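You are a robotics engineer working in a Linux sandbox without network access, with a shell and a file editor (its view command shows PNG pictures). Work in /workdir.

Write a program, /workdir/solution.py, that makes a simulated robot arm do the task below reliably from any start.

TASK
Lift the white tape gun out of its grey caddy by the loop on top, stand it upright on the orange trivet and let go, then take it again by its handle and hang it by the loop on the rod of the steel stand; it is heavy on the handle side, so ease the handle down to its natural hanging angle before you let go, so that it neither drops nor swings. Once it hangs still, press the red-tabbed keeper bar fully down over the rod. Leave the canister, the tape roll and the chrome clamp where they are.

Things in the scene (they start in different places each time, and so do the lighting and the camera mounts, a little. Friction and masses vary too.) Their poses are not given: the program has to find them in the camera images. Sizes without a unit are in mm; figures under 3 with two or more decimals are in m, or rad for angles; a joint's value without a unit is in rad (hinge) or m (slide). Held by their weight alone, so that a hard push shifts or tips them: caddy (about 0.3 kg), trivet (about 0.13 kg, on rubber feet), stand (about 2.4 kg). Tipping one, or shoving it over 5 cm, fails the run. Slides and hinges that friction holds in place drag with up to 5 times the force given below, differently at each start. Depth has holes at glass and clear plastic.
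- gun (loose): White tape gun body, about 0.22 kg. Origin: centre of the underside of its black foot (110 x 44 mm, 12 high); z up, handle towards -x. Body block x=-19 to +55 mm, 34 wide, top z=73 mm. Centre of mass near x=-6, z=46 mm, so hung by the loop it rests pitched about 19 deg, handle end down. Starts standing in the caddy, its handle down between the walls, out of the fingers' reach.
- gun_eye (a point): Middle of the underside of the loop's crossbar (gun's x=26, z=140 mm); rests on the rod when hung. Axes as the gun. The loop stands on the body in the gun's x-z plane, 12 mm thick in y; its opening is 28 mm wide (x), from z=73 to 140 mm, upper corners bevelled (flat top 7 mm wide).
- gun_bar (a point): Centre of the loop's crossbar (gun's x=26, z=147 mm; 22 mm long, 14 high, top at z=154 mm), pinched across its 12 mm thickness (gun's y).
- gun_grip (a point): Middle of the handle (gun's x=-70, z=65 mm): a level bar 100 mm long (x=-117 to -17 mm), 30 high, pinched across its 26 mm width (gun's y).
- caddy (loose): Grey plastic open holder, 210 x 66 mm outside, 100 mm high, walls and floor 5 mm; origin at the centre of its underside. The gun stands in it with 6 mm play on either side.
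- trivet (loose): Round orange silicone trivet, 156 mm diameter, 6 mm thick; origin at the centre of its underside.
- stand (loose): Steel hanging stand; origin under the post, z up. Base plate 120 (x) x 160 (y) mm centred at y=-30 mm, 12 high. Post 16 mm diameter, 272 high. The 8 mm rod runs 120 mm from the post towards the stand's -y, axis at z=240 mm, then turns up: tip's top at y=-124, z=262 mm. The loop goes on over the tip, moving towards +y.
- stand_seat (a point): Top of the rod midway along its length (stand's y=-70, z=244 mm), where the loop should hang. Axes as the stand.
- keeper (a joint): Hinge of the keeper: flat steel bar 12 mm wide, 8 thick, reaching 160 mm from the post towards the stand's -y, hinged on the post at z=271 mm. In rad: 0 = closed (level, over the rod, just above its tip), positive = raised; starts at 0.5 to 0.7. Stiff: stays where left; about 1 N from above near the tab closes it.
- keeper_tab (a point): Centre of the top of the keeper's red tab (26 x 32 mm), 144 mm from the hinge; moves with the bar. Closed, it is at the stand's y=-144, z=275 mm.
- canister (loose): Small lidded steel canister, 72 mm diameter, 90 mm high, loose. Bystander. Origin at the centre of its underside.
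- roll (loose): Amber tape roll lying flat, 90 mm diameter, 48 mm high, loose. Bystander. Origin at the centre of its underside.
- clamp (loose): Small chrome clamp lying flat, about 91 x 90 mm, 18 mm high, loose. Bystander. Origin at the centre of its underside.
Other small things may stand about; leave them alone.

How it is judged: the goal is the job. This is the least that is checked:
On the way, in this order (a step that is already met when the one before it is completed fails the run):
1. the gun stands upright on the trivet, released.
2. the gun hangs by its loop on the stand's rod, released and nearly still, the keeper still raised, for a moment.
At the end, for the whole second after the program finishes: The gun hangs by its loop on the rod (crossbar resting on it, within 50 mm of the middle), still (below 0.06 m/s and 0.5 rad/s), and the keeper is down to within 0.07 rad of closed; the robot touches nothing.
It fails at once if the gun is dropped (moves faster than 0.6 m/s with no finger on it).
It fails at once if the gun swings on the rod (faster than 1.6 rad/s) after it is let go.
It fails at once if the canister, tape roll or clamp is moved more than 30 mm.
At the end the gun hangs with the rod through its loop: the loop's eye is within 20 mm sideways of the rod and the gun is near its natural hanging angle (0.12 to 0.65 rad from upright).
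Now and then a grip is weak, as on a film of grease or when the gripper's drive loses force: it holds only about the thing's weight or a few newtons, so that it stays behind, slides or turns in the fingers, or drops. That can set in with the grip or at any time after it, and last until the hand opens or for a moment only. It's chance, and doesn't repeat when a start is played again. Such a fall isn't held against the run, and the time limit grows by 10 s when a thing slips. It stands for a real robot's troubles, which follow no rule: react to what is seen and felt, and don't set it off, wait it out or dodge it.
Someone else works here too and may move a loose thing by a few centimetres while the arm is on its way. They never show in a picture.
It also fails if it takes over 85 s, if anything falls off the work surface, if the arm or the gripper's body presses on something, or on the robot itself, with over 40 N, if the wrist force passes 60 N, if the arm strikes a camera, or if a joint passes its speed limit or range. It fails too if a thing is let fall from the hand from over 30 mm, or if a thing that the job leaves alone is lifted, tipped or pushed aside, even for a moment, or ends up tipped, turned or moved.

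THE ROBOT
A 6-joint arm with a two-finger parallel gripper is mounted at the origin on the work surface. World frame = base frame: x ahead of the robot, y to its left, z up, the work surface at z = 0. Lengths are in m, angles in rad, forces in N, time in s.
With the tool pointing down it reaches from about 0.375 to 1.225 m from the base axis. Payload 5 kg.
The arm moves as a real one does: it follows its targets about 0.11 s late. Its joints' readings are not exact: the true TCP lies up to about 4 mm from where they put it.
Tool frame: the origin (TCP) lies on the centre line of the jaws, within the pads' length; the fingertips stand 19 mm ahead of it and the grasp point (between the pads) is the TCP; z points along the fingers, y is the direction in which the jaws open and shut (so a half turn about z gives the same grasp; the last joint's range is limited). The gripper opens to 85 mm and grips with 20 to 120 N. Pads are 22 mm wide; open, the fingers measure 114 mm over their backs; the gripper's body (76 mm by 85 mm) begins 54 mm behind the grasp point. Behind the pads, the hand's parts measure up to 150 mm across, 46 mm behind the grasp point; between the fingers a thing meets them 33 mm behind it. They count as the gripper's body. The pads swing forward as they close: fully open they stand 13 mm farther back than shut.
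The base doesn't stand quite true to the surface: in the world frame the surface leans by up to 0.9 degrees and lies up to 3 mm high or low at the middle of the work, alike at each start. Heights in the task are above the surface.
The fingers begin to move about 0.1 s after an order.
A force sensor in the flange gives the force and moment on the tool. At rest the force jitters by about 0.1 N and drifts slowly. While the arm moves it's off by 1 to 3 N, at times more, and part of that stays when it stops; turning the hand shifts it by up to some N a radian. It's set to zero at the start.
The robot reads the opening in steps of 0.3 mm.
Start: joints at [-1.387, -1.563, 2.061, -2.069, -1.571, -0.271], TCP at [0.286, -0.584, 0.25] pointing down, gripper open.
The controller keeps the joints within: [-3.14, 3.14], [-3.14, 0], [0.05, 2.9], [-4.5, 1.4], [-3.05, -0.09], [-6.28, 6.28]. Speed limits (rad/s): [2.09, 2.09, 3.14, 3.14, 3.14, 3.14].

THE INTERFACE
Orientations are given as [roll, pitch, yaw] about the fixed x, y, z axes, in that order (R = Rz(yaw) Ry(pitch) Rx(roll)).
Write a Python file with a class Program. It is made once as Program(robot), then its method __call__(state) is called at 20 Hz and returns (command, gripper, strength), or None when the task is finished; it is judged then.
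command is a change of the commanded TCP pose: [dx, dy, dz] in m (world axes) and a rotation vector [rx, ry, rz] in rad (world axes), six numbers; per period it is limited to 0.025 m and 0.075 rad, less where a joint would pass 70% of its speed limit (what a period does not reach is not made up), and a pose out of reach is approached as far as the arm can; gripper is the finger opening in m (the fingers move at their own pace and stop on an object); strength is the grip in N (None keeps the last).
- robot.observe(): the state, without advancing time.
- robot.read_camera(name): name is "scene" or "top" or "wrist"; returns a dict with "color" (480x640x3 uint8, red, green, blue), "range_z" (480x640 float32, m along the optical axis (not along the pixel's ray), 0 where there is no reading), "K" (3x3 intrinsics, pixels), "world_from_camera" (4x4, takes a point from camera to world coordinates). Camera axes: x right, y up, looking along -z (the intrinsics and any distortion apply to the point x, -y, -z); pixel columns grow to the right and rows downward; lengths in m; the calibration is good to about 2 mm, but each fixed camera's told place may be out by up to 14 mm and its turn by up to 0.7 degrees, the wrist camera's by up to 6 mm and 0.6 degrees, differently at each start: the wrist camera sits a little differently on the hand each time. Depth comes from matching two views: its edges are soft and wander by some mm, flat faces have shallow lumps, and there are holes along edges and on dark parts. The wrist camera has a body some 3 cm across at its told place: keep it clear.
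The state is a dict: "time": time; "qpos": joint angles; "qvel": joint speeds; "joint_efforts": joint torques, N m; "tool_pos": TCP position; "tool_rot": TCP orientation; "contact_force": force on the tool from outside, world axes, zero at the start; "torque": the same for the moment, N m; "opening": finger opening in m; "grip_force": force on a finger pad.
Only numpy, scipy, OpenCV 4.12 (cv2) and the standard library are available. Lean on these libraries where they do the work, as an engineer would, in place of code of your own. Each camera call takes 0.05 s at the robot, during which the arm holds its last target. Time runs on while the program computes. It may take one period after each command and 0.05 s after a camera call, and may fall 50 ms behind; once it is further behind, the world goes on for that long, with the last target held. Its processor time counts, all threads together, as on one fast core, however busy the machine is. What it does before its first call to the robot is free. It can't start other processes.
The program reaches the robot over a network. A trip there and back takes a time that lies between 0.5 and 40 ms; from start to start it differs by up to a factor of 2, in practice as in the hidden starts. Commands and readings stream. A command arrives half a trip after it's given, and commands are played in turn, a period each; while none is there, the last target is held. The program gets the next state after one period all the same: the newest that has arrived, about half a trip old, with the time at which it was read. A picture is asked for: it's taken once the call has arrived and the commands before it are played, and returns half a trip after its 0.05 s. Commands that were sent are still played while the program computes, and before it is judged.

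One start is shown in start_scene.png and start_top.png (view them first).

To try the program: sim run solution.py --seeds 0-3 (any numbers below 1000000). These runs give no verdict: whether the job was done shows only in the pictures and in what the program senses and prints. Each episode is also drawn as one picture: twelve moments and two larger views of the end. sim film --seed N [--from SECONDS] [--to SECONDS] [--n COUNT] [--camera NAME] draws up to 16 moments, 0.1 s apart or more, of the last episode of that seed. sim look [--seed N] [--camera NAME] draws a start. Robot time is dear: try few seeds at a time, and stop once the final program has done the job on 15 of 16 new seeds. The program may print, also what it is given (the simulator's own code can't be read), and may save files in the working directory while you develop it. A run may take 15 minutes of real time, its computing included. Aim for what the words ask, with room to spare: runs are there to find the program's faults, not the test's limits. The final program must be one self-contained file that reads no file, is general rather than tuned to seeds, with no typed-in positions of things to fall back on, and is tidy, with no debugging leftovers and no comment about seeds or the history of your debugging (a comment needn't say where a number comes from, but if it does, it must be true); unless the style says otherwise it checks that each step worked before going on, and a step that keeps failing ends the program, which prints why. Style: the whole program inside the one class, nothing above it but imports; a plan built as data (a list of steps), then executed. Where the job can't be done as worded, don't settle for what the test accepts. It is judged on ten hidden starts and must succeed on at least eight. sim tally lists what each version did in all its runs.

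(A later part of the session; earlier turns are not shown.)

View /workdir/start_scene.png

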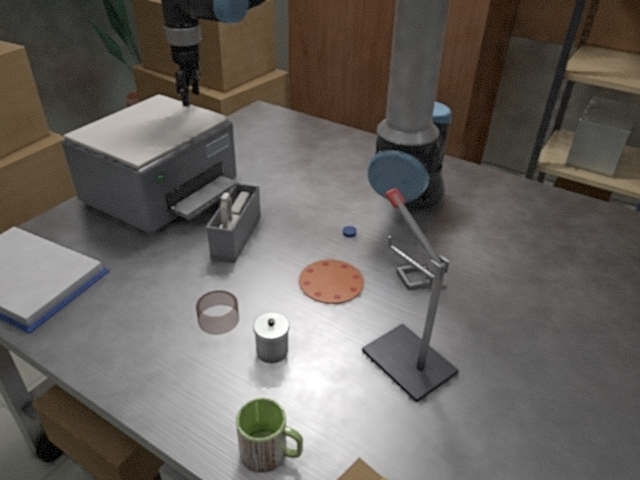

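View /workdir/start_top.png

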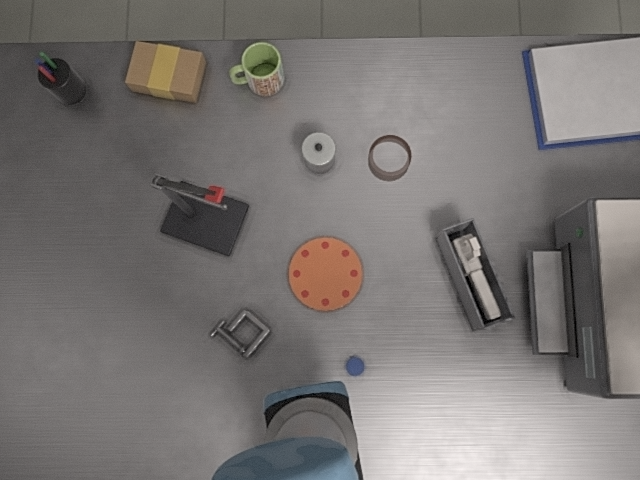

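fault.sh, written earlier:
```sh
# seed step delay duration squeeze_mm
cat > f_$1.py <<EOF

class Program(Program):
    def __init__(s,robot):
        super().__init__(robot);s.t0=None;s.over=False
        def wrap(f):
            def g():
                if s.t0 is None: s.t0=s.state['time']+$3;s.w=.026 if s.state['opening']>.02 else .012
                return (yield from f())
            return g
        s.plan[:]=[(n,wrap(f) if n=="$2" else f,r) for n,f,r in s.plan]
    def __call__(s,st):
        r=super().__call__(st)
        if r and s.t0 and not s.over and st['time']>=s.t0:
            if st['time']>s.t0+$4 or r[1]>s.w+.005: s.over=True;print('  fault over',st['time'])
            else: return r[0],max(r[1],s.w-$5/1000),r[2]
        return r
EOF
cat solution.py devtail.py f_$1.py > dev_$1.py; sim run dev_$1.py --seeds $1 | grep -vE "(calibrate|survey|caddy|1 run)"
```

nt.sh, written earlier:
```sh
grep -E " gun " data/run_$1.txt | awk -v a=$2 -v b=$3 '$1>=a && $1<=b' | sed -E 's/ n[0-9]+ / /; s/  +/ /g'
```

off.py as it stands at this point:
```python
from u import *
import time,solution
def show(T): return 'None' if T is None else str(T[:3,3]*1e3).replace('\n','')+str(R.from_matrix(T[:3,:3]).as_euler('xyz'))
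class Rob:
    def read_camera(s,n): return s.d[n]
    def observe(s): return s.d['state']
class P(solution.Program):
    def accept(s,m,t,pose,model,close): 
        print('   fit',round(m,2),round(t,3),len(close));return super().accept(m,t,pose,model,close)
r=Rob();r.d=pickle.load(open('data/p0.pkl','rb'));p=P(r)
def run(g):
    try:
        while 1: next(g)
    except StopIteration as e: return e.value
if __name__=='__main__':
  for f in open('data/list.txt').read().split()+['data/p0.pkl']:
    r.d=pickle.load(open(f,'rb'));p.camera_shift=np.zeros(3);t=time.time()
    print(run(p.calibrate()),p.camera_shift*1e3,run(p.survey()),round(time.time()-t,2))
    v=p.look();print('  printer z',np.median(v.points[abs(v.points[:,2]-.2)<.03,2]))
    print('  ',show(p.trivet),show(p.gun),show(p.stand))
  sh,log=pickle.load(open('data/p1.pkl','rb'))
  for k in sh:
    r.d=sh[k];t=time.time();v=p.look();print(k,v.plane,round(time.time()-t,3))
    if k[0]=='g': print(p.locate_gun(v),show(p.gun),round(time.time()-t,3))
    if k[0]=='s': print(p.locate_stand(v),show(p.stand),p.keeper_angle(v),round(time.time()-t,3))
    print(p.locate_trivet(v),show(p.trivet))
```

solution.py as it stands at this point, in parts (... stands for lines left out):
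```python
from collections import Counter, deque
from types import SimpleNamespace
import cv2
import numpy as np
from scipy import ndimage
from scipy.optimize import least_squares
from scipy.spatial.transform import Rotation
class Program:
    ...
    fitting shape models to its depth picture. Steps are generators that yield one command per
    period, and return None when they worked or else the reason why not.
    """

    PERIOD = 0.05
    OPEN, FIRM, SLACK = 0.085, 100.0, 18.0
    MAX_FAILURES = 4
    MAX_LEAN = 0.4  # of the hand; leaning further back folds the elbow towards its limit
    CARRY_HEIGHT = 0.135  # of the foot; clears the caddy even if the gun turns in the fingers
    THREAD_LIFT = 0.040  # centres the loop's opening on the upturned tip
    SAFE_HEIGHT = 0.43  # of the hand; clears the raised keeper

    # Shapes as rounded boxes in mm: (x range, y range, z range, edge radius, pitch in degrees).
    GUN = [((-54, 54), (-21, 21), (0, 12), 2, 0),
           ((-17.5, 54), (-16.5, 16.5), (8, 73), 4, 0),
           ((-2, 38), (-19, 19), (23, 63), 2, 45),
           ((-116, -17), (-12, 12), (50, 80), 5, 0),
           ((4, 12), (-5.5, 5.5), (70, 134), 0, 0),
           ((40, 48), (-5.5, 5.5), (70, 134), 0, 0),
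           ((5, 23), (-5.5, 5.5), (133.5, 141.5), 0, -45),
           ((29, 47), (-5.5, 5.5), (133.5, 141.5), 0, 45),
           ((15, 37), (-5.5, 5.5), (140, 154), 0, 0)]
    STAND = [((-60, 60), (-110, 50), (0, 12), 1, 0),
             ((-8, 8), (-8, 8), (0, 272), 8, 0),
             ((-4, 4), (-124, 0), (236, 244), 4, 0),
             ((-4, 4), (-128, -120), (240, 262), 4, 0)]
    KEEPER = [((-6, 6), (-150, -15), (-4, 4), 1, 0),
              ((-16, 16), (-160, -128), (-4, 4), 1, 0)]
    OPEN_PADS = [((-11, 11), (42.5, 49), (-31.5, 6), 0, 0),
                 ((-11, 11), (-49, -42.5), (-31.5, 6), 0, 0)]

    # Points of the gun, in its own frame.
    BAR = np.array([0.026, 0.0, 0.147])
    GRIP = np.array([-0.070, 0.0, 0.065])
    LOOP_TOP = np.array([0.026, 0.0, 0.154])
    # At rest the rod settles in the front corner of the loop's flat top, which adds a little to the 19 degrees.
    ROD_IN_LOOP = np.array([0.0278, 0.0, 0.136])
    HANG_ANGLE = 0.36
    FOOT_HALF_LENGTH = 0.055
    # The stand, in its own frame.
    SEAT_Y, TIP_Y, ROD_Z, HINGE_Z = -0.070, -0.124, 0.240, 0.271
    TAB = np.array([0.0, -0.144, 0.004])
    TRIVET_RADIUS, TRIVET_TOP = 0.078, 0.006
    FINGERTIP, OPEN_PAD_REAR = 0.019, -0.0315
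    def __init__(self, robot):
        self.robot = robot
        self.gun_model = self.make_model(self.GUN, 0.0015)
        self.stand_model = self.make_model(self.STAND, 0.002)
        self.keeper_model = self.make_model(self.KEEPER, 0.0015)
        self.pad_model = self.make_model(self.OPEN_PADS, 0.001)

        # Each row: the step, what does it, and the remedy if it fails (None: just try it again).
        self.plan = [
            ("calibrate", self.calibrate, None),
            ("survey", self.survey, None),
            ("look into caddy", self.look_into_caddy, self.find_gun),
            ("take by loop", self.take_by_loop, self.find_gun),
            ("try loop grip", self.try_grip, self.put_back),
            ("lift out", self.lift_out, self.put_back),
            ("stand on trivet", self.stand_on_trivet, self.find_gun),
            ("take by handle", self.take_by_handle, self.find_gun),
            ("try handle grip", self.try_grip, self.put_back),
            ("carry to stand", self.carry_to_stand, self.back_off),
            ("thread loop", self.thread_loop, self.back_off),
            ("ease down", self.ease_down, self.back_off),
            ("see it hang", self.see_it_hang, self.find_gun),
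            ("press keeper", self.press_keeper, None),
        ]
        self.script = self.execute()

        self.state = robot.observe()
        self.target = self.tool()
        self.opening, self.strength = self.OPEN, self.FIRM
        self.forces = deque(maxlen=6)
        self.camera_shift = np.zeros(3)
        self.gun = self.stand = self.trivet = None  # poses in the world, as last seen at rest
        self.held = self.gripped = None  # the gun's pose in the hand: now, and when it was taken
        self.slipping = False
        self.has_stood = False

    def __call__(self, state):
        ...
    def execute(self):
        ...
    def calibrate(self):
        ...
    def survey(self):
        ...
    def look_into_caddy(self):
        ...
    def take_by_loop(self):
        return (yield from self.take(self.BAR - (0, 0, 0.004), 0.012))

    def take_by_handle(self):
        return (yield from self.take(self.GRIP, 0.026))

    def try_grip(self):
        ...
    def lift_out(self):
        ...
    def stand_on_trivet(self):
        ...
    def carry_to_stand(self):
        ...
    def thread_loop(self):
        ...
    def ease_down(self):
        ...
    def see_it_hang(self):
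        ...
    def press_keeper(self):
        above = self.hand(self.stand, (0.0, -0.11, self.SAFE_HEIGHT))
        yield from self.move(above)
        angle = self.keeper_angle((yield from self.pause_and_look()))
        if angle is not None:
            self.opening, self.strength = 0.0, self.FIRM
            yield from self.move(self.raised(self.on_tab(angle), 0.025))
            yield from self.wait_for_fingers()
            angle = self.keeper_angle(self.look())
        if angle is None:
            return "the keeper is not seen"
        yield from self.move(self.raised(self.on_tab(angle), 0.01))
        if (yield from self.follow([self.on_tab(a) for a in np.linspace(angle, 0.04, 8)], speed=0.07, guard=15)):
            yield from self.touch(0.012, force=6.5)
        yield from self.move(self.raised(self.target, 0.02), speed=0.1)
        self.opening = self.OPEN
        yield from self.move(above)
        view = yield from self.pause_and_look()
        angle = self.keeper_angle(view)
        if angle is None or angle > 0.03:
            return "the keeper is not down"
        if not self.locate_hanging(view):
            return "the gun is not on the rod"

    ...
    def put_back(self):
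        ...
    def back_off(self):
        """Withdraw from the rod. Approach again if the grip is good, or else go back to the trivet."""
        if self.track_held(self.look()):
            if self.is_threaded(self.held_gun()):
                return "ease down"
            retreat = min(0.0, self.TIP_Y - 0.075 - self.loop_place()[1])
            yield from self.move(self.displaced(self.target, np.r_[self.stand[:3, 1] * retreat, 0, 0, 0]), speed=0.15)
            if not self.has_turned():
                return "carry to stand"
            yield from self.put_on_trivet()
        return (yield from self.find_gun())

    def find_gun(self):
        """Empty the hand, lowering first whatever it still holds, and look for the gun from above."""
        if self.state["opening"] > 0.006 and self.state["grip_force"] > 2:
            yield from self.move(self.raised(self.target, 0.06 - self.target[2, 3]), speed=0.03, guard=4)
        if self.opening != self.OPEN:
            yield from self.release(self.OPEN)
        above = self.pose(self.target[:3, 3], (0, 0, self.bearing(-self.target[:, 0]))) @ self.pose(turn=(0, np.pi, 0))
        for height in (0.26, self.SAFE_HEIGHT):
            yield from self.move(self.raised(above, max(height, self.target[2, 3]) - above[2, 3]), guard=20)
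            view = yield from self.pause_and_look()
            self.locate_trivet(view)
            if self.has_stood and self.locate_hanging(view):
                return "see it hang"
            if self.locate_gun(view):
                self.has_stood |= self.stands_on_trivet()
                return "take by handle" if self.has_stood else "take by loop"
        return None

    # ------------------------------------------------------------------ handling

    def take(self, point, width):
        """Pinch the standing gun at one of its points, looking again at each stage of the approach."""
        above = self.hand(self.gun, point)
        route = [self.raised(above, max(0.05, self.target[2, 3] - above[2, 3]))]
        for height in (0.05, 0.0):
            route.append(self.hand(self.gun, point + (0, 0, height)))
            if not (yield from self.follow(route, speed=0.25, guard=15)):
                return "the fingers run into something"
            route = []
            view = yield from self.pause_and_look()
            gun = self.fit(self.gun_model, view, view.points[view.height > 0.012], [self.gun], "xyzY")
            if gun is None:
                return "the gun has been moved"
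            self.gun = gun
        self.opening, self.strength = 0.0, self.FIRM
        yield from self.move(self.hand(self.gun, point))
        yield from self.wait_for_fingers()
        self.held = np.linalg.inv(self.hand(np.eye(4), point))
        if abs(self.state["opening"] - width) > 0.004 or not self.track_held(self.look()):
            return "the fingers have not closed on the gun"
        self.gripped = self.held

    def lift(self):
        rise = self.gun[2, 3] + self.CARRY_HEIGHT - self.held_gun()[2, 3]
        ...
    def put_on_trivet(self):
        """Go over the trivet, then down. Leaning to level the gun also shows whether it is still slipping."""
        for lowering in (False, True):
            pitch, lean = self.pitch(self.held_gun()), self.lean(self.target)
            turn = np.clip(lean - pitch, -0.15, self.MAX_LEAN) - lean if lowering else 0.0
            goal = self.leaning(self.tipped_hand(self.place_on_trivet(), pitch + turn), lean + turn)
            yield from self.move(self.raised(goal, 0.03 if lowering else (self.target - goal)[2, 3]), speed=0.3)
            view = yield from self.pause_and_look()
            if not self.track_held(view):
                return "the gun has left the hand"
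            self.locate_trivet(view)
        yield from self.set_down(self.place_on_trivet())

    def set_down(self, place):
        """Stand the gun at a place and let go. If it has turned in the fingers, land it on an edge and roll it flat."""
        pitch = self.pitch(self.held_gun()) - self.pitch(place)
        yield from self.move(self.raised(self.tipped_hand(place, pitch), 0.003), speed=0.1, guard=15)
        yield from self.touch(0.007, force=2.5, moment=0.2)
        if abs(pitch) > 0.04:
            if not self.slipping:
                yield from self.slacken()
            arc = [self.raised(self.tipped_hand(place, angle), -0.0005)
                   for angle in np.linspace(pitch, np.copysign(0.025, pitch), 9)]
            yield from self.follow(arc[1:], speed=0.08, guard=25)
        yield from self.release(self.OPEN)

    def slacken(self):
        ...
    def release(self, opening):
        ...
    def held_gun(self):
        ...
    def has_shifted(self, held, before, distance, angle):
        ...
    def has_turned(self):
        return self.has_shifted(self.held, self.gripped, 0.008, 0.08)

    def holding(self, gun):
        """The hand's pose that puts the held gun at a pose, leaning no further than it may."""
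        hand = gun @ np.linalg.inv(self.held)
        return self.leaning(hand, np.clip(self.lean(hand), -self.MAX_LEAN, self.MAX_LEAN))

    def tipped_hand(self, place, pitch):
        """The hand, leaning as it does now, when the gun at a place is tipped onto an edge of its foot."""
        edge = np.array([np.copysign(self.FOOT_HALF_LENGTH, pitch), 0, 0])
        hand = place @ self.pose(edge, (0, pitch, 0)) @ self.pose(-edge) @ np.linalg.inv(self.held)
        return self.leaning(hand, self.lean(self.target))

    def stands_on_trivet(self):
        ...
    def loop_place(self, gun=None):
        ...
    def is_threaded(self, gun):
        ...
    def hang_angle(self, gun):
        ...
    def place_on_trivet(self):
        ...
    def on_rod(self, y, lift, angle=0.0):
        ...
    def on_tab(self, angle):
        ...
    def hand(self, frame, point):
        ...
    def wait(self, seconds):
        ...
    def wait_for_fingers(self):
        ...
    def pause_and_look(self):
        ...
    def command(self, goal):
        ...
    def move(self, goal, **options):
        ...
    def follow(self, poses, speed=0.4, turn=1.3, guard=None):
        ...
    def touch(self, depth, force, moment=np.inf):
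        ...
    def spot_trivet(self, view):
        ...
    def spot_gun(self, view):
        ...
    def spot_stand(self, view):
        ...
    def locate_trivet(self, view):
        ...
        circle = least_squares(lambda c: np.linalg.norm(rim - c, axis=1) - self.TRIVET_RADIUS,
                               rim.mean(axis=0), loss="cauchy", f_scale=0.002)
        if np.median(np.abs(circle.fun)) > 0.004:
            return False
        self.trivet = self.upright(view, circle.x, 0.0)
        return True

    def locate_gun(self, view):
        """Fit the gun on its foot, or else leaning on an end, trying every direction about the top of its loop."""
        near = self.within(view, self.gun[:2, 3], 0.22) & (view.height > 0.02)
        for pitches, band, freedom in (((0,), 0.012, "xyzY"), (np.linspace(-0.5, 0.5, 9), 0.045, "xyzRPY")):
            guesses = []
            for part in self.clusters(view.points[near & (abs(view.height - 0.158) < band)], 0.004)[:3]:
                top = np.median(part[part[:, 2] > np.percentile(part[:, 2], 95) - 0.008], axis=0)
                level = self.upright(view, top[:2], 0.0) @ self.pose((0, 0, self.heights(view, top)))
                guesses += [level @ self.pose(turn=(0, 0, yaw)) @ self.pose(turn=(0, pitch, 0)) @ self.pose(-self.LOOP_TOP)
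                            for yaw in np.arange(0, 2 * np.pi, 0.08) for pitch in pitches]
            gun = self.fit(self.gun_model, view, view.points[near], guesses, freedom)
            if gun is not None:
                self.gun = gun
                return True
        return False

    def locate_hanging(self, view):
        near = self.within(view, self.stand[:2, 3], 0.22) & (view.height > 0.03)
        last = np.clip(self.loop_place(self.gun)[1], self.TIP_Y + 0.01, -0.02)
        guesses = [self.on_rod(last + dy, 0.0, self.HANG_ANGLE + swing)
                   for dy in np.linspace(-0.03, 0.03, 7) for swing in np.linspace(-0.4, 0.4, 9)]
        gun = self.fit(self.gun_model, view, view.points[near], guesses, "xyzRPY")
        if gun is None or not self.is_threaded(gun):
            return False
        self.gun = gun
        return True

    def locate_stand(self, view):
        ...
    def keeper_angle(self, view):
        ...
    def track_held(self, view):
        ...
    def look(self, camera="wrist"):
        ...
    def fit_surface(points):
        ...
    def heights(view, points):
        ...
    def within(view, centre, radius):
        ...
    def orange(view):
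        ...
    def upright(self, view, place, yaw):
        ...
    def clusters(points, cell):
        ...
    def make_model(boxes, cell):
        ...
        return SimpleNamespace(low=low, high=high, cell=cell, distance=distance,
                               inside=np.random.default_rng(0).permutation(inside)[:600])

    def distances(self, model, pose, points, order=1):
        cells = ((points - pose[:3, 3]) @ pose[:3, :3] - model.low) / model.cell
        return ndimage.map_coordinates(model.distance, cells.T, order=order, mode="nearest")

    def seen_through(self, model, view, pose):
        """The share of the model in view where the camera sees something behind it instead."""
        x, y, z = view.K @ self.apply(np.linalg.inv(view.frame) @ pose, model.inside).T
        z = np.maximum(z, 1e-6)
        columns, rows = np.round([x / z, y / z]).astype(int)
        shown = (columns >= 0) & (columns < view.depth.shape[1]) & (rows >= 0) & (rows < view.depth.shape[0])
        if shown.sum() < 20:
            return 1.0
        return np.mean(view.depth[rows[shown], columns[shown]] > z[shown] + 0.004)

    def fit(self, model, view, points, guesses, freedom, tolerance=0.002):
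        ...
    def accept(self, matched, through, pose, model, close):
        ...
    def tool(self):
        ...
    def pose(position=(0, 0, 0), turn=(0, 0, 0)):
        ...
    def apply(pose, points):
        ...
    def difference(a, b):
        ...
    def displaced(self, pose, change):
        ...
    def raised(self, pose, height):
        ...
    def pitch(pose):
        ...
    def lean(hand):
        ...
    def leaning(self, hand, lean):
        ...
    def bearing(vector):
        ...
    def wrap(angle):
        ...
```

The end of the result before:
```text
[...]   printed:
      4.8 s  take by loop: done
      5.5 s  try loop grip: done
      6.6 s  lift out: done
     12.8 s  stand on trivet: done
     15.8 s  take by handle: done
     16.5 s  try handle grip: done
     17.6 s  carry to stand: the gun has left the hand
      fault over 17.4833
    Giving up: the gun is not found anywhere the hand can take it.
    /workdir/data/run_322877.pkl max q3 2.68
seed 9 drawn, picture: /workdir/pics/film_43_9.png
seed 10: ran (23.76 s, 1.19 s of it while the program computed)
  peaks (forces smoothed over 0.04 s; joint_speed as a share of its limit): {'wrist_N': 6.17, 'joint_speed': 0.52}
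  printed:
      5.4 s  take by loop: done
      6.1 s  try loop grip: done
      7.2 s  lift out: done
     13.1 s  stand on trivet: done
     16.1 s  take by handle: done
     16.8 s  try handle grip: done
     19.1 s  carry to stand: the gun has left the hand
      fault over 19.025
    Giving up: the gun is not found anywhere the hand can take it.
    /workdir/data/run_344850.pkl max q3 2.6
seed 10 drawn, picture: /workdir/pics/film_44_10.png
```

```bash
cd /workdir; python3 -c "
import cv2,numpy as np
cv2.imwrite('m.png',np.vstack([cv2.imread('pics/'+f)[675:] for f in ('film_42_8.png','film_43_9.png','film_44_10.png')]))"
```

View /workdir/m.png

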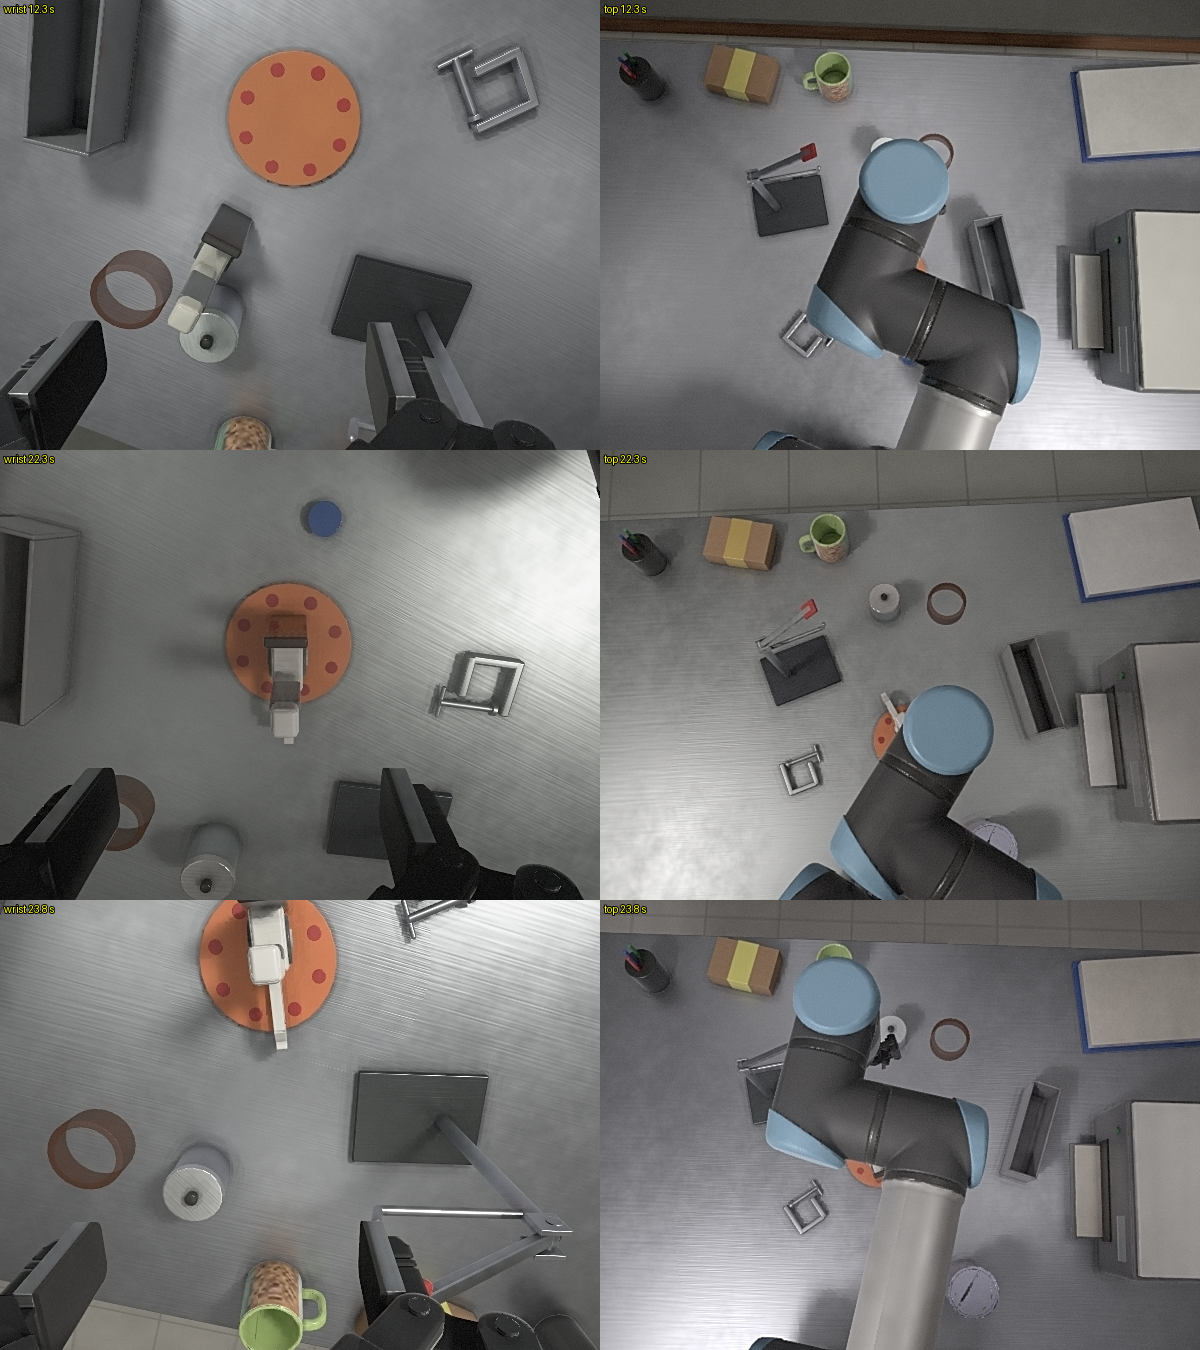

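```bash
cd /workdir; python3 - <<'E'
s=open('solution.py').read()
def cut(a,b,new):
    global s
    i=s.index(a);j=s.index(b,i);s=s[:i]+new+s[j:]
s=s.replace("""    LOOP_TOP = np.array([0.026, 0.0, 0.154])
""","""    LOOP_TOP = np.array([0.026, 0.0, 0.154])
    HANDLE_END = np.array([-0.117, 0.0, 0.065])
""")
s=s.replace("self.take(self.BAR - (0, 0, 0.004), 0.012)","self.take(self.hand(np.eye(4), self.BAR - (0, 0, 0.004)), 0.012)")
s=s.replace("self.take(self.GRIP, 0.026)","self.take(self.hand(np.eye(4), self.GRIP), 0.026)")
cut("    def find_gun","    # ------------------------------------------------------------------ handling",'''    def find_gun(self):
        """Look for the gun with an empty hand, and stand it up again if it has fallen on its nose."""
        for _ in range(self.MAX_FAILURES):
            yield from self.empty_hand()
            if not (yield from self.search()):
                return None
            if self.is_threaded(self.gun):
                return "see it hang"
            if self.pitch(self.gun) < 1.0:
                self.has_stood |= self.stands_on_trivet()
                return "take by handle" if self.has_stood else "take by loop"
            print(f"{self.state['time']:5.1f} s  the gun stands on its nose: standing it up again")
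            grasp = self.hand(self.pose(self.HANDLE_END + (0.025, 0, 0), (0, self.MAX_LEAN - np.pi / 2, 0)), (0, 0, 0))
            if (yield from self.take(grasp, 0.026)) is None:
                yield from self.move(self.raised(self.target, 0.11), speed=0.25, guard=15)
                if self.track_held((yield from self.pause_and_look())):
                    yield from self.put_on_trivet()
        return None

    def empty_hand(self):
        """Open the fingers, first lowering whatever they still hold until it rests on something."""
        if self.state["opening"] > 0.006 and self.state["grip_force"] > 2:
            yield from self.move(self.raised(self.target, 0.06 - self.target[2, 3]), speed=0.03, guard=4)
        if self.opening != self.OPEN:
            yield from self.release(self.OPEN)

    def search(self):
        """Look down from where the hand is, then from higher up, then from over the trivet."""
        x, y, z = self.target[:3, 3]
        heading = (0, 0, self.bearing(self.target[:, 1]) - np.pi / 2)
        for place in ((x, y, max(z, 0.26)), (x, y, self.SAFE_HEIGHT), (*self.trivet[:2, 3], self.SAFE_HEIGHT)):
            yield from self.move(self.hand(self.pose(place, heading), (0, 0, 0)), guard=20)
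            view = yield from self.pause_and_look()
            self.locate_trivet(view)
            if (self.has_stood and self.locate_hanging(view)) or self.locate_gun(view):
                return True
        return False

''')
cut("    def take(self","        self.opening, self.strength = 0.0, self.FIRM",'''    def take(self, grasp, width):
        """Pinch the gun with the hand at `grasp` in its frame, looking again at each stage of the approach."""
        freedom = "xyzY" if self.gun[2, 2] > np.cos(0.03) else "xyzRPY"
        for gap in (0.05, 0.0):
            goal = self.gun @ grasp @ self.pose((0, 0, -gap))
            route = [self.raised(goal, max(0.0, (self.target - goal)[2, 3])), goal] if gap else [goal]
            if not (yield from self.follow(route, speed=0.25, guard=20 if gap else 12)):
                return "the fingers run into something"
            view = yield from self.pause_and_look()
            gun = self.fit(self.gun_model, view, view.points[view.height > 0.012], [self.gun], freedom)
            if gun is None:
                return "the gun has been moved"
            self.gun = gun
''')
s=s.replace("yield from self.move(self.hand(self.gun, point))","yield from self.move(self.gun @ grasp)").replace("np.linalg.inv(self.hand(np.eye(4), point))","np.linalg.inv(grasp)")
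cut("    def locate_gun","    def locate_hanging",'''    def locate_gun(self, view):
        """Fit the gun on its foot, on its nose or leaning on an end, trying every direction about its top."""
        near = self.within(view, self.gun[:2, 3], 0.4) & (view.height > 0.02)
        stances = [(self.LOOP_TOP, [0.0], 0.146, 0.170, "xyzY"),
                   (self.HANDLE_END, [np.pi / 2], 0.160, 0.195, "xyzRPY"),
                   (self.LOOP_TOP, np.linspace(-0.5, 0.5, 9), 0.115, 0.210, "xyzRPY")]
        for summit, pitches, low, high, freedom in stances:
            parts = self.clusters(view.points[near & (view.height > low) & (view.height < high + 0.01)], 0.004)
            for part in [part for part in parts if np.ptp(part[:, :2], axis=0).max() < 0.09][:3]:
                top = np.median(part[part[:, 2] > np.percentile(part[:, 2], 95) - 0.006], axis=0)
                if self.heights(view, top) > high:
                    continue
                level = self.upright(view, top[:2], 0.0) @ self.pose((0, 0, self.heights(view, top)))
                guesses = [level @ self.pose(turn=(0, 0, yaw)) @ self.pose(turn=(0, pitch, 0)) @ self.pose(-summit)
                           for yaw in np.arange(0, 2 * np.pi, 0.08) for pitch in pitches]
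                points = view.points[near & self.within(view, top[:2], 0.16)]
                gun = self.fit(self.gun_model, view, points, guesses, freedom)
                if gun is not None:
                    self.gun = gun
                    return True
        return False

''')
open('solution.py','w').write(s)
E
cat > t4.py <<'E'
from off import *
for n in (339240,322877,344850,298141):
  log,pics,notes,p.camera_shift=load(n)
  for k in (range(len(pics)-2,len(pics)) if n!=298141 else (2,8,9)):
    q=pics[k];r.d={'wrist':q['pic'],'state':q['state']};v=p.look();p.gun=q['gun'];t=time.time()
    print(n,k,p.locate_gun(v),show(p.gun),p.pitch(p.gun),time.time()-t)
E
python3 t4.py
```

```text
   fit 0.99 0.0 2212
339240 9 True [595.7388 -12.8017  55.1844][1.4495 1.5653 1.3926] 1.5701277663809432 0.10780930519104004
   fit 0.96 0.013 842
339240 10 True [594.0869  -9.7425  56.1012][2.3473 1.5531 2.27  ] 1.5831970590685744 0.06980776786804199
   fit 0.99 0.0 2592
322877 17 True [403.5286 -34.0692  61.6977][ 2.9297  1.5623 -2.8848] 1.5790696981913286 0.08457231521606445
   fit 0.94 0.005 747
322877 18 True [400.8348 -31.7251  62.141 ][-2.1479  1.5486 -1.7121] 1.5828996395492332 0.07410335540771484
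   fit 0.76 0.392 487
   fit 0.99 0.0 1662
344850 18 True [431.644   16.4438  61.8662][-2.777   1.5509 -2.4212] 1.5893500429058816 0.13425898551940918
   fit 0.94 0.009 746
344850 19 True [432.145   17.0161  61.0113][-2.391   1.5529 -2.056 ] 1.5838877368823576 0.08189225196838379
   fit 0.99 0.0 1885
298141 2 True [ 537.5404 -238.394     6.5929][ 0.0005 -0.0074 -0.2038] -0.007442698875925713 0.06517958641052246
   fit 0.99 0.0 2440
298141 8 True [ 549.5852 -237.0345    7.2715][ 0.0004 -0.0075 -0.1549] -0.007545069248244736 0.07146596908569336
   fit 0.99 0.0 2409
298141 9 True [ 549.6001 -236.173     6.7903][ 0.0001 -0.0072 -0.1514] -0.0071931042187672375 0.06573128700256348
```

```bash
cd /workdir; python3 - <<'E'
s=open('solution.py').read()
def cut(a,b,new):
    global s
    i=s.index(a);j=s.index(b,i);s=s[:i]+new+s[j:]
cut("            turn = np.clip(lean - pitch","            view = yield",'''            level = np.clip(lean - pitch, -self.MAX_LEAN if pitch > 1.0 else -self.LOW_LEAN, self.MAX_LEAN)
            goal = self.tipped_hand(self.place_on_trivet(), pitch + level - lean, level if lowering else lean)
            yield from self.move(self.raised(goal, 0.03 if lowering else (self.target - goal)[2, 3]), speed=0.3)
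''')
cut("        pitch = self.pitch(self.held_gun()) - self.pitch(place)","        yield from self.release(self.OPEN)",'''        pitch, lean = self.pitch(self.held_gun()) - self.pitch(place), self.lean(self.target)
        yield from self.move(self.raised(self.tipped_hand(place, pitch, lean), 0.003), speed=0.1, guard=15)
        yield from self.touch(0.007, force=2.5, moment=0.2)
        if abs(pitch) > 0.04:
            if not self.slipping:
                yield from self.slacken()
            arc = np.linspace((pitch, lean), (np.copysign(0.025, pitch), max(lean, -self.LOW_LEAN)), 9)[1:]
            yield from self.follow([self.raised(self.tipped_hand(place, *stage), -0.0005) for stage in arc],
                                   speed=0.08, guard=25)
''')
s=s.replace('''tipped_hand(self, place, pitch):
        """The hand, leaning as it does now, when''','''tipped_hand(self, place, pitch, lean):
        """The hand's pose when''').replace("return self.leaning(hand, self.lean(self.target))","return self.leaning(hand, lean)")
s=s.replace("""    MAX_LEAN = 0.4  # of the hand; leaning further back folds the elbow towards its limit
""","""    MAX_LEAN = 0.4  # of the hand; leaning further back folds the elbow towards its limit
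    LOW_LEAN = 0.15  # the same, down at the trivet
""")
open('solution.py','w').write(s)
E
sh fault.sh 8 "stand on trivet" 0.55 99 -0.3; sh fault.sh 9 "carry to stand" 0.4 99 0.03;  sh fault.sh 5 "carry to stand" 1.6 99 0.03
```

```text
seed 8: stopped at 14.77 s: the arm or the gripper's body pressed on something with over 40 N (gripper body on keeper_c0) (14.77 s, 0.25 s of it while the program computed)
  peaks (forces smoothed over 0.04 s; joint_speed as a share of its limit): {'wrist_N': 32.09, 'joint_speed': 0.58}
  printed:
      5.0 s  take by loop: done
      5.7 s  try loop grip: done
      6.8 s  lift out: done
      8.1 s  stand on trivet: the gun has left the hand
      fault over 8.0167
seed 8 drawn, picture: /workdir/pics/film_45_8.png
seed 9: ran (57.33 s, 1.87 s of it while the program computed)
  peaks (forces smoothed over 0.04 s; joint_speed as a share of its limit): {'wrist_N': 10.74, 'joint_speed': 0.61}; upsets: ['trivet was moved 22 mm at 8.9 s']
  printed:
      4.9 s  take by loop: done
      5.6 s  try loop grip: done
      6.7 s  lift out: done
     12.6 s  stand on trivet: done
     15.6 s  take by handle: done
     16.3 s  try handle grip: done
     17.3 s  carry to stand: the gun has left the hand
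      fault over 17.275
     19.2 s  the gun stands on its nose: standing it up again
     34.1 s  take by handle: done
     34.8 s  try handle grip: done
     39.0 s  carry to stand: done
     41.4 s  thread loop: done
     46.0 s  ease down: done
     48.5 s  see it hang: done
     55.9 s  press keeper: done
    /workdir/data/run_322877.pkl max q3 2.76
seed 9 drawn, picture: /workdir/pics/film_46_9.png
seed 5: ran (69.1 s, 2.25 s of it while the program computed)
  peaks (forces smoothed over 0.04 s; joint_speed as a share of its limit): {'wrist_N': 9.19, 'joint_speed': 0.64}
  printed:
      5.3 s  take by loop: done
      5.9 s  try loop grip: done
      7.0 s  lift out: done
     12.8 s  stand on trivet: done
     15.7 s  take by handle: done
     16.4 s  try handle grip: the gun slips
     24.4 s  take by handle: done
     25.1 s  try handle grip: done
     27.5 s  carry to stand: the gun has turned in the fingers
      fault over 29.2
     30.9 s  the gun stands on its nose: standing it up again
     46.6 s  take by handle: done
     47.4 s  try handle grip: done
     51.3 s  carry to stand: done
     53.5 s  thread loop: done
     58.0 s  ease down: done
     60.6 s  see it hang: done
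     67.6 s  press keeper: done
    /workdir/data/run_317453.pkl max q3 2.74
seed 5 drawn, picture: /workdir/pics/film_47_5.png
```

```bash
cd /workdir; sim film --seed 8 --from 7 --to 14.7 --n 12; sim film --seed 5 --from 26 --to 42 --n 16; sh nt.sh 317453 15 45; sh nt.sh 322877 17 33
```

View /workdir/pics/film_45_8.png

```text
picture: /workdir/pics/part_0_8.png
picture: /workdir/pics/part_1_5.png
15.71 #13 gun m1.00 t0.00 [462.7 33.1 4.9] [-0. 0.002 0.574] hand [-70. 0. 65.2] p0.001 op24.8 f98 eye [-187.9 -178.1 147.3] [0.007 0. 0.263]
16.43 #14 gun m1.00 t0.00 [459.4 31.4 19.6] [0.001 0.055 0.574] hand [-70.1 0. 66.7] p-0.052 op24.8 f100 eye [-184.7 -177. 160.3] [0.008 0.053 0.263]
16.43 #14 gun m1.00 t0.00 [459.4 31.4 19.6] [0.001 0.055 0.574] hand [-70.1 0. 66.7] p-0.052 op24.8 f100 eye [-184.7 -177. 160.3] [0.008 0.053 0.263]
16.75 #15 gun m1.00 t0.00 [459.2 31.3 19.5] [0.001 0.056 0.574] hand [-70. -0. 66.7] p-0.053 op24.8 f100 eye [-184.7 -177. 160.2] [0.008 0.054 0.263]
21.72 #16 gun m0.99 t0.00 [462.4 35.4 4.9] [0.001 0.002 0.57 ] hand [-69.7 -2. 254.9] p-0.002 op84.9 f0 eye [-187.5 -176. 147.3] [0.008 0. 0.259]
22.88 #17 gun m0.99 t0.00 [462.8 34.4 5. ] [0.001 0.002 0.575] hand [-69.7 1.5 114.9] p0.000 op84.9 f0 eye [-187.5 -177. 147.4] [0.008 0. 0.264]
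23.65 #18 gun m1.00 t0.00 [462.9 33.7 5. ] [0.001 0.002 0.572] hand [-69.8 0.4 65. ] p0.000 op84.9 f0 eye [-187.6 -177.7 147.4] [0.008 0. 0.261]
24.43 #19 gun m1.00 t0.00 [463.2 33.6 4.9] [0. 0.001 0.572] hand [-70.1 -0. 65.3] p0.000 op24.8 f98 eye [-187.4 -177.8 147.4] [ 0.008 -0. 0.261]
25.14 #20 gun m1.00 t0.00 [462.9 33.8 24.6] [0.001 0.003 0.572] hand [-70.2 0. 65.3] p-0.001 op24.8 f98 eye [-187.4 -177.7 166.9] [0.009 0.001 0.261]
26.21 #21 gun m1.00 t0.00 [462.9 33.8 139.9] [0.001 0.003 0.572] hand [-70.1 0. 65.3] p-0.001 op24.8 f98 eye [-187.4 -178.6 282.3] [0.008 0.001 0.261]
27.52 #22 gun m0.93 t0.41 [651. 79.5 155.1] [-0.008 -0.189 0.313] hand [-66.2 -0. 61.3] p0.189 op25.8 f1 eye [ -17.2 -203.3 295.5] [-0.007 -0.192 0.036]
27.52 #22 gun m0.98 t0.00 [517.7 36.2 94.2] [-0.049 1.418 0.263] hand [-97.7 -0. 79.4] p-1.419 op25.8 f1 eye [ -19.9 -204.7 89. ] [-0.042 1.416 -0.006]
27.77 #23 gun m0.54 t0.43 [530.5 40.3 93.7] [-0.03 1.318 0.282] hand [-93.2 -0. 76. ] p-1.319 op25.8 f1 eye [ -6.5 -204.2 102.3] [-0.026 1.316 0.01 ]
27.77 #23 gun m0.99 t0.00 [571.8 53.4 68. ] [-0.013 0.96 0.301] hand [-106.5 -0. 83.1] p-0.960 op25.8 f1 eye [ 25.4 -202.9 125. ] [-0.011 0.957 0.025]
29.27 #24 gun m0.51 t0.62 [484.9 49.2 94. ] [1.365 1.57 1.94 ] hand [-109.1 -0. -22. ] p-1.572 op25.8 f0 eye [ -56.5 -147.9 67.7] [0.311 1.567 0.61 ]
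29.27 #24 gun m0.51 t0.71 [541. 85.6 118.1] [ 0.002 -1.101 0.573] hand [ 35.5 -0. 117.7] p1.100 op25.8 f0 eye [-226.7 -200.5 205.5] [ 0.002 -1.104 0.297]
30.93 #25 gun m0.99 t0.00 [536.2 44.6 54.7] [ 3.085 1.564 -3.028] hand [-204.9 4.4 -71.4] p-1.579 op84.9 f0 eye [ -3.2 -220.8 27.5] [2.738 1.566 2.631]
32.52 #26 gun m0.99 t0.00 [535.6 45.7 56.5] [-3.086 1.56 -2.923] hand [-136.6 -0.8 84.2] p-1.175 op84.9 f0 eye [ -3.6 -220.5 28.8] [3.044 1.563 2.93 ]
33.28 #27 gun m0.99 t0.00 [536.2 45.6 56.4] [-2.825 1.559 -2.669] hand [-92. 0.4 64.5] p-1.171 op84.9 f0 eye [ -3.2 -221.7 28.8] [-2.883 1.562 -3.003]
34.05 #28 gun m1.00 t0.00 [535.7 45.4 56.4] [-2.805 1.56 -2.648] hand [-92.2 0. 65.7] p-1.171 op25.0 f98 eye [ -3.7 -221.8 28.8] [-2.856 1.563 -2.977]
35.07 #29 gun m0.99 t0.00 [536. 45.6 166. ] [-2.754 1.561 -2.598] hand [-92.2 -0. 65.4] p-1.169 op25.0 f98 eye [ -3.7 -221.8 138.7] [-2.797 1.564 -2.917]
36.19 #30 gun m0.99 t0.00 [401. -2.1 157.5] [0.018 1.527 0.591] hand [-97.3 -0. 65.6] p-1.116 op25.0 f100 eye [-150.3 -174.4 137. ] [0.021 1.523 0.318]
36.19 #30 gun m0.99 t0.00 [401. -2.1 157.5] [0.018 1.527 0.591] hand [-97.3 -0. 65.6] p-1.116 op25.0 f100 eye [-150.3 -174.4 137. ] [0.021 1.523 0.318]
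37.62 #31 gun m0.99 t0.00 [467. 39.7 70.7] [-0.005 0.719 0.567] hand [-97.3 -0. 65.7] p-1.118 op25.0 f100 eye [-100.8 -160.1 156.2] [-0.004 0.716 0.291]
43.78 #32 gun m0.98 t0.00 [459.2 37.2 4.9] [0.001 0.002 0.568] hand [-98. -2.4 254.9] p-0.002 op84.9 f0 eye [-187.7 -184.6 142. ] [ 0.001 -0.001 0.291]
17.34 #15 gun m0.61 t0.44 [449. -12.5 178.6] [ 0.001 -0.358 0.468] hand [-63.8 -0. 52.6] p0.366 op26.1 f1 eye [-277.2 -195.4 319.8] [ 0.012 -0.358 0.088]
17.34 #15 gun m0.61 t0.07 [321.6 -76.9 100.4] [0.007 1.383 0.475] hand [-91.1 -0. 83.1] p-1.374 op26.1 f1 eye [-259.8 -191.3 102.6] [0.061 1.382 0.152]
17.65 #16 gun m0.90 t0.79 [458.8 -7.5 185.9] [ 0.001 -0.491 0.468] hand [-69.3 -0. 59.4] p0.499 op25.8 f0 eye [-284.1 -196.1 323. ] [ 0.013 -0.491 0.086]
17.65 #16 gun m0.58 t0.38 [362. -56.4 85.6] [0.002 1.007 0.471] hand [-91.1 -0. 80.4] p-0.999 op25.8 f0 eye [-223.6 -188.4 138.8] [0.021 1.007 0.11 ]
19.22 #17 gun m0.99 t0.00 [404. -33.4 61.6] [ 3.091 1.564 -2.736] hand [-198.2 -2.1 -29.7] p-1.577 op84.9 f0 eye [-170.1 -182.5 37. ] [2.132 1.558 2.211]
20.54 #18 gun m0.99 t0.00 [403.6 -34.3 63.3] [-3.079 1.553 -2.618] hand [-137.3 0.1 83.7] p-1.182 op84.9 f0 eye [-171.2 -182.7 37.2] [2.675 1.551 2.759]
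21.31 #19 gun m0.99 t0.00 [403.9 -35.2 63.2] [-3.112 1.551 -2.642] hand [-92.3 0.3 64.9] p-1.173 op84.9 f0 eye [-171.4 -182.3 36.7] [2.695 1.549 2.788]
22.07 #20 gun m0.99 t0.00 [404.2 -35.2 63.1] [-3.089 1.552 -2.619] hand [-92.2 -0. 65. ] p-1.171 op25.0 f98 eye [-171.1 -182.5 36.8] [2.699 1.55 2.793]
23.10 #21 gun m1.00 t0.00 [404.1 -35. 172.7] [-3.111 1.553 -2.641] hand [-92.3 0. 64.9] p-1.169 op25.0 f98 eye [-171. -183.3 146.4] [2.659 1.55 2.752]
23.77 #22 gun m0.99 t0.00 [376.7 -47.7 172.8] [ 3.06 1.551 -2.758] hand [-92.2 0. 65.1] p-1.171 op25.0 f98 eye [-201.1 -185.7 146.4] [2.611 1.548 2.699]
24.98 #23 gun m1.00 t0.00 [453.4 -10. 74. ] [-0.002 0.772 0.459] hand [-92.2 0. 65.3] p-1.172 op25.0 f98 eye [-136.3 -181.3 156. ] [0.013 0.773 0.092]
31.25 #24 gun m0.99 t0.00 [442.5 -13.2 5.2] [0.002 0.006 0.457] hand [-92.4 -2.6 254.2] p-0.006 op84.9 f0 eye [-233.5 -187.7 145.1] [0.012 0.006 0.08 ]
32.52 #25 gun m1.00 t0.00 [443.1 -13.7 5. ] [0.002 0.006 0.47 ] hand [-70.3 1.6 115.2] p0.000 op84.9 f0 eye [-233.2 -188. 144.9] [0.012 0.006 0.093]
```

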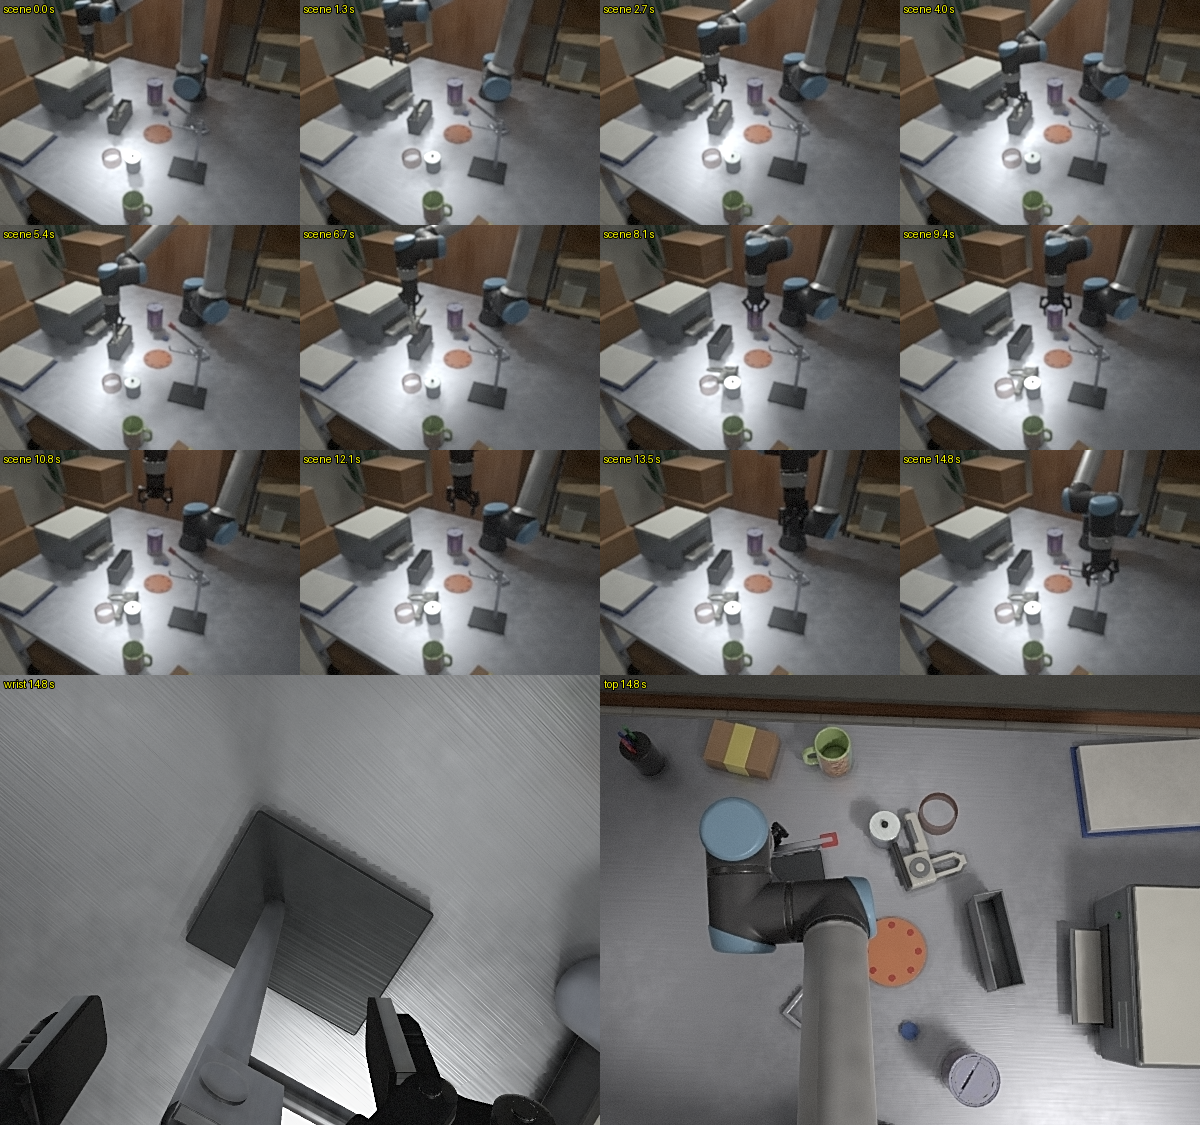

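```bash
cd /workdir; python3 - <<'E'
s=open('solution.py').read()
def cut(a,b,new):
    global s
    i=s.index(a);j=s.index(b,i);s=s[:i]+new+s[j:]
cut("    def seen_through","    def fit(",'''    def depth_behind(self, model, view, pose):
        """For each sample of the model that is in view: how far behind it the camera sees a surface."""
        x, y, z = view.K @ self.apply(np.linalg.inv(view.frame) @ pose, model.inside).T
        z = np.maximum(z, 1e-6)
        columns, rows = np.round([x / z, y / z]).astype(int)
        shown = (columns >= 0) & (columns < view.depth.shape[1]) & (rows >= 0) & (rows < view.depth.shape[0])
        return view.depth[rows[shown], columns[shown]] - z[shown]

    def seen_through(self, model, view, pose):
        """The share of the model in view that cannot be there, because the camera sees past it."""
        behind = self.depth_behind(model, view, pose)
        return np.mean(behind > 0.004) if len(behind) >= 20 else 1.0

    def confirmed(self, model, view, pose):
        """The share of the whole model's surface that the camera does see."""
        return np.sum(abs(self.depth_behind(model, view, pose) + 0.004) < 0.005) / len(model.inside)

''')
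open('solution.py','w').write(s)
E
cat > t5.py <<'E'
from off import *
import glob
P.accept=lambda s,m,t,pose,model,c:(print('    m%.2f t%.2f c%.3f'%(m,t,s.confirmed(model,v,pose)),show(pose)),solution.Program.accept(s,m,t,pose,model,c))[1]
for n,ks in ((317453,(2,10,16,25,32)),(322877,(2,17,24)),(344850,(2,18,19)),(339240,(2,9,10)),(298141,(2,8)),(312494,(2,10,16)),(310031,(2,10))):
  log,pics,notes,p.camera_shift=load(n)
  for k in ks:
    q=pics[k];r.d={'wrist':q['pic'],'state':q['state']};v=p.look();p.gun=q['gun'];print(n,k,p.locate_gun(v))
print('NEGATIVES')
log,pics,notes,p.camera_shift=load(310031)
sh,_=pickle.load(open('data/p1.pkl','rb'));p.camera_shift=np.array([3.2,3.5,1.3])/1e3
for k in ('s0','s1','s2','s3','t'):
    r.d=sh[k];v=p.look();p.gun=p.pose((.6,.1,0));print(k,p.locate_gun(v))
E
python3 t5.py
```

```text
    m0.99 t0.00 c0.182 [ 550.0134 -247.3176    6.0816][ 0.     -0.0011 -0.1974]
317453 2 True
    m0.99 t0.00 c0.148 [460.6545  34.2886   5.0551][0.0004 0.0034 0.5708]
317453 10 True
    m0.99 t0.00 c0.198 [462.4283  35.4391   4.9171][0.0009 0.0019 0.5699]
317453 16 True
    m0.99 t0.00 c0.212 [536.1728  44.644   54.6599][ 3.0854  1.564  -3.0284]
317453 25 True
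    m0.98 t0.00 c0.203 [459.201   37.2311   4.8864][0.0009 0.0015 0.5677]
317453 32 True
    m0.99 t0.00 c0.155 [ 559.2869 -289.4237    6.8105][0.001  0.0051 0.2382]
322877 2 True
    m0.99 t0.00 c0.205 [403.9593 -33.387   61.6335][ 3.0911  1.5644 -2.736 ]
322877 17 True
    m0.99 t0.00 c0.210 [442.5484 -13.2047   5.1695][0.0015 0.0063 0.4571]
322877 24 True
    m0.99 t0.00 c0.192 [ 566.6477 -312.2964    5.9867][-0.0059 -0.002  -0.262 ]
344850 2 True
    m0.76 t0.39 c0.117 [634.9254 315.8151   0.6192][ 0.0034 -0.0073 -2.1179]
    m0.99 t0.00 c0.080 [431.644   16.4438  61.8662][-2.777   1.5509 -2.4212]
344850 18 True
    m0.94 t0.01 c0.098 [432.145   17.0161  61.0113][-2.391   1.5529 -2.056 ]
344850 19 True
    m1.00 t0.00 c0.173 [ 513.3526 -219.4041    6.3722][ 0.0045 -0.0029  0.2239]
339240 2 True
    m0.99 t0.00 c0.223 [595.7388 -12.8017  55.1844][1.4495 1.5653 1.3926]
339240 9 True
    m0.96 t0.01 c0.223 [594.0869  -9.7425  56.1012][2.3473 1.5531 2.27  ]
339240 10 True
    m0.99 t0.00 c0.178 [ 537.5404 -238.394     6.5929][ 0.0005 -0.0074 -0.2038]
298141 2 True
    m0.99 t0.00 c0.160 [ 549.5852 -237.0345    7.2715][ 0.0004 -0.0075 -0.1549]
298141 8 True
    m0.99 t0.00 c0.183 [ 534.4281 -285.5457    6.2262][ 0.0023 -0.0052 -0.105 ]
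312494 2 True
    m0.99 t0.00 c0.155 [480.8548  18.0471   4.956 ][ 0.0022 -0.0002  0.5384]
312494 10 True
    m0.99 t0.00 c0.198 [482.1668  19.2396   5.2028][ 0.0026 -0.0016  0.5423]
312494 16 True
    m0.99 t0.00 c0.195 [ 491.3337 -279.1121    6.4886][ 0.0085 -0.0041 -0.3905]
310031 2 True
    m0.99 t0.00 c0.155 [532.7416  11.0724   5.657 ][0.0075 0.0008 0.5275]
310031 10 True
NEGATIVES
s0 False
s1 False
    m0.68 t0.25 c0.143 [642.8021 302.1118 -26.5554][-0.0135 -0.4079  1.1572]
s2 False
    m0.78 t0.25 c0.092 [653.6376 324.7238 -15.1802][-0.004   0.1903 -2.0481]
s3 False
    m0.90 t0.68 c0.057 [604.8187 339.3005  70.0185][ 0.496   1.5046 -0.5908]
    m0.71 t0.54 c0.043 [630.1732 328.3275  38.6114][-0.0315  0.1564 -1.6226]
t False
```

```bash
cd /workdir; for m in gun stand keeper pad; do echo $m; cat $(ls -t data/run*.txt | head -14) | awk -v m=$m '$3==m {print $4,$5}' | sort | uniq -c | awk '{printf "%s:%s/%s  ",$1,$2,$3}'; echo; done
```

```text
gun
1:m0.33/t0.91  1:m0.35/t0.93  1:m0.51/t0.62  1:m0.51/t0.71  1:m0.54/t0.43  1:m0.58/t0.38  1:m0.59/t0.20  1:m0.60/t0.14  1:m0.61/t0.07  1:m0.61/t0.44  1:m0.65/t0.07  1:m0.65/t0.13  1:m0.67/t0.27  1:m0.68/t0.23  1:m0.68/t0.24  1:m0.69/t0.46  1:m0.71/t0.13  1:m0.72/t0.29  1:m0.74/t0.47  1:m0.76/t0.39  1:m0.79/t0.11  1:m0.83/t0.35  1:m0.88/t0.00  1:m0.90/t0.79  1:m0.93/t0.00  1:m0.93/t0.41  20:m0.95/t0.00  1:m0.95/t0.92  108:m0.96/t0.00  5:m0.97/t0.00  13:m0.98/t0.00  145:m0.99/t0.00  135:m1.00/t0.00  
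stand
1:m0.89/t0.01  1:m0.90/t0.00  6:m0.91/t0.00  2:m0.91/t0.01  3:m0.92/t0.00  2:m0.92/t0.01  5:m0.93/t0.00  2:m0.93/t0.01  8:m0.94/t0.00  2:m0.94/t0.01  3:m0.95/t0.00  1:m0.96/t0.00  34:m0.99/t0.00  41:m1.00/t0.00  
keeper
1:m0.95/t0.05  3:m0.96/t0.01  2:m0.96/t0.02  1:m0.96/t0.10  1:m0.96/t0.14  6:m0.97/t0.01  7:m0.97/t0.02  6:m0.97/t0.03  7:m0.97/t0.04  2:m0.98/t0.02  
pad
1:m0.90/t0.00
```

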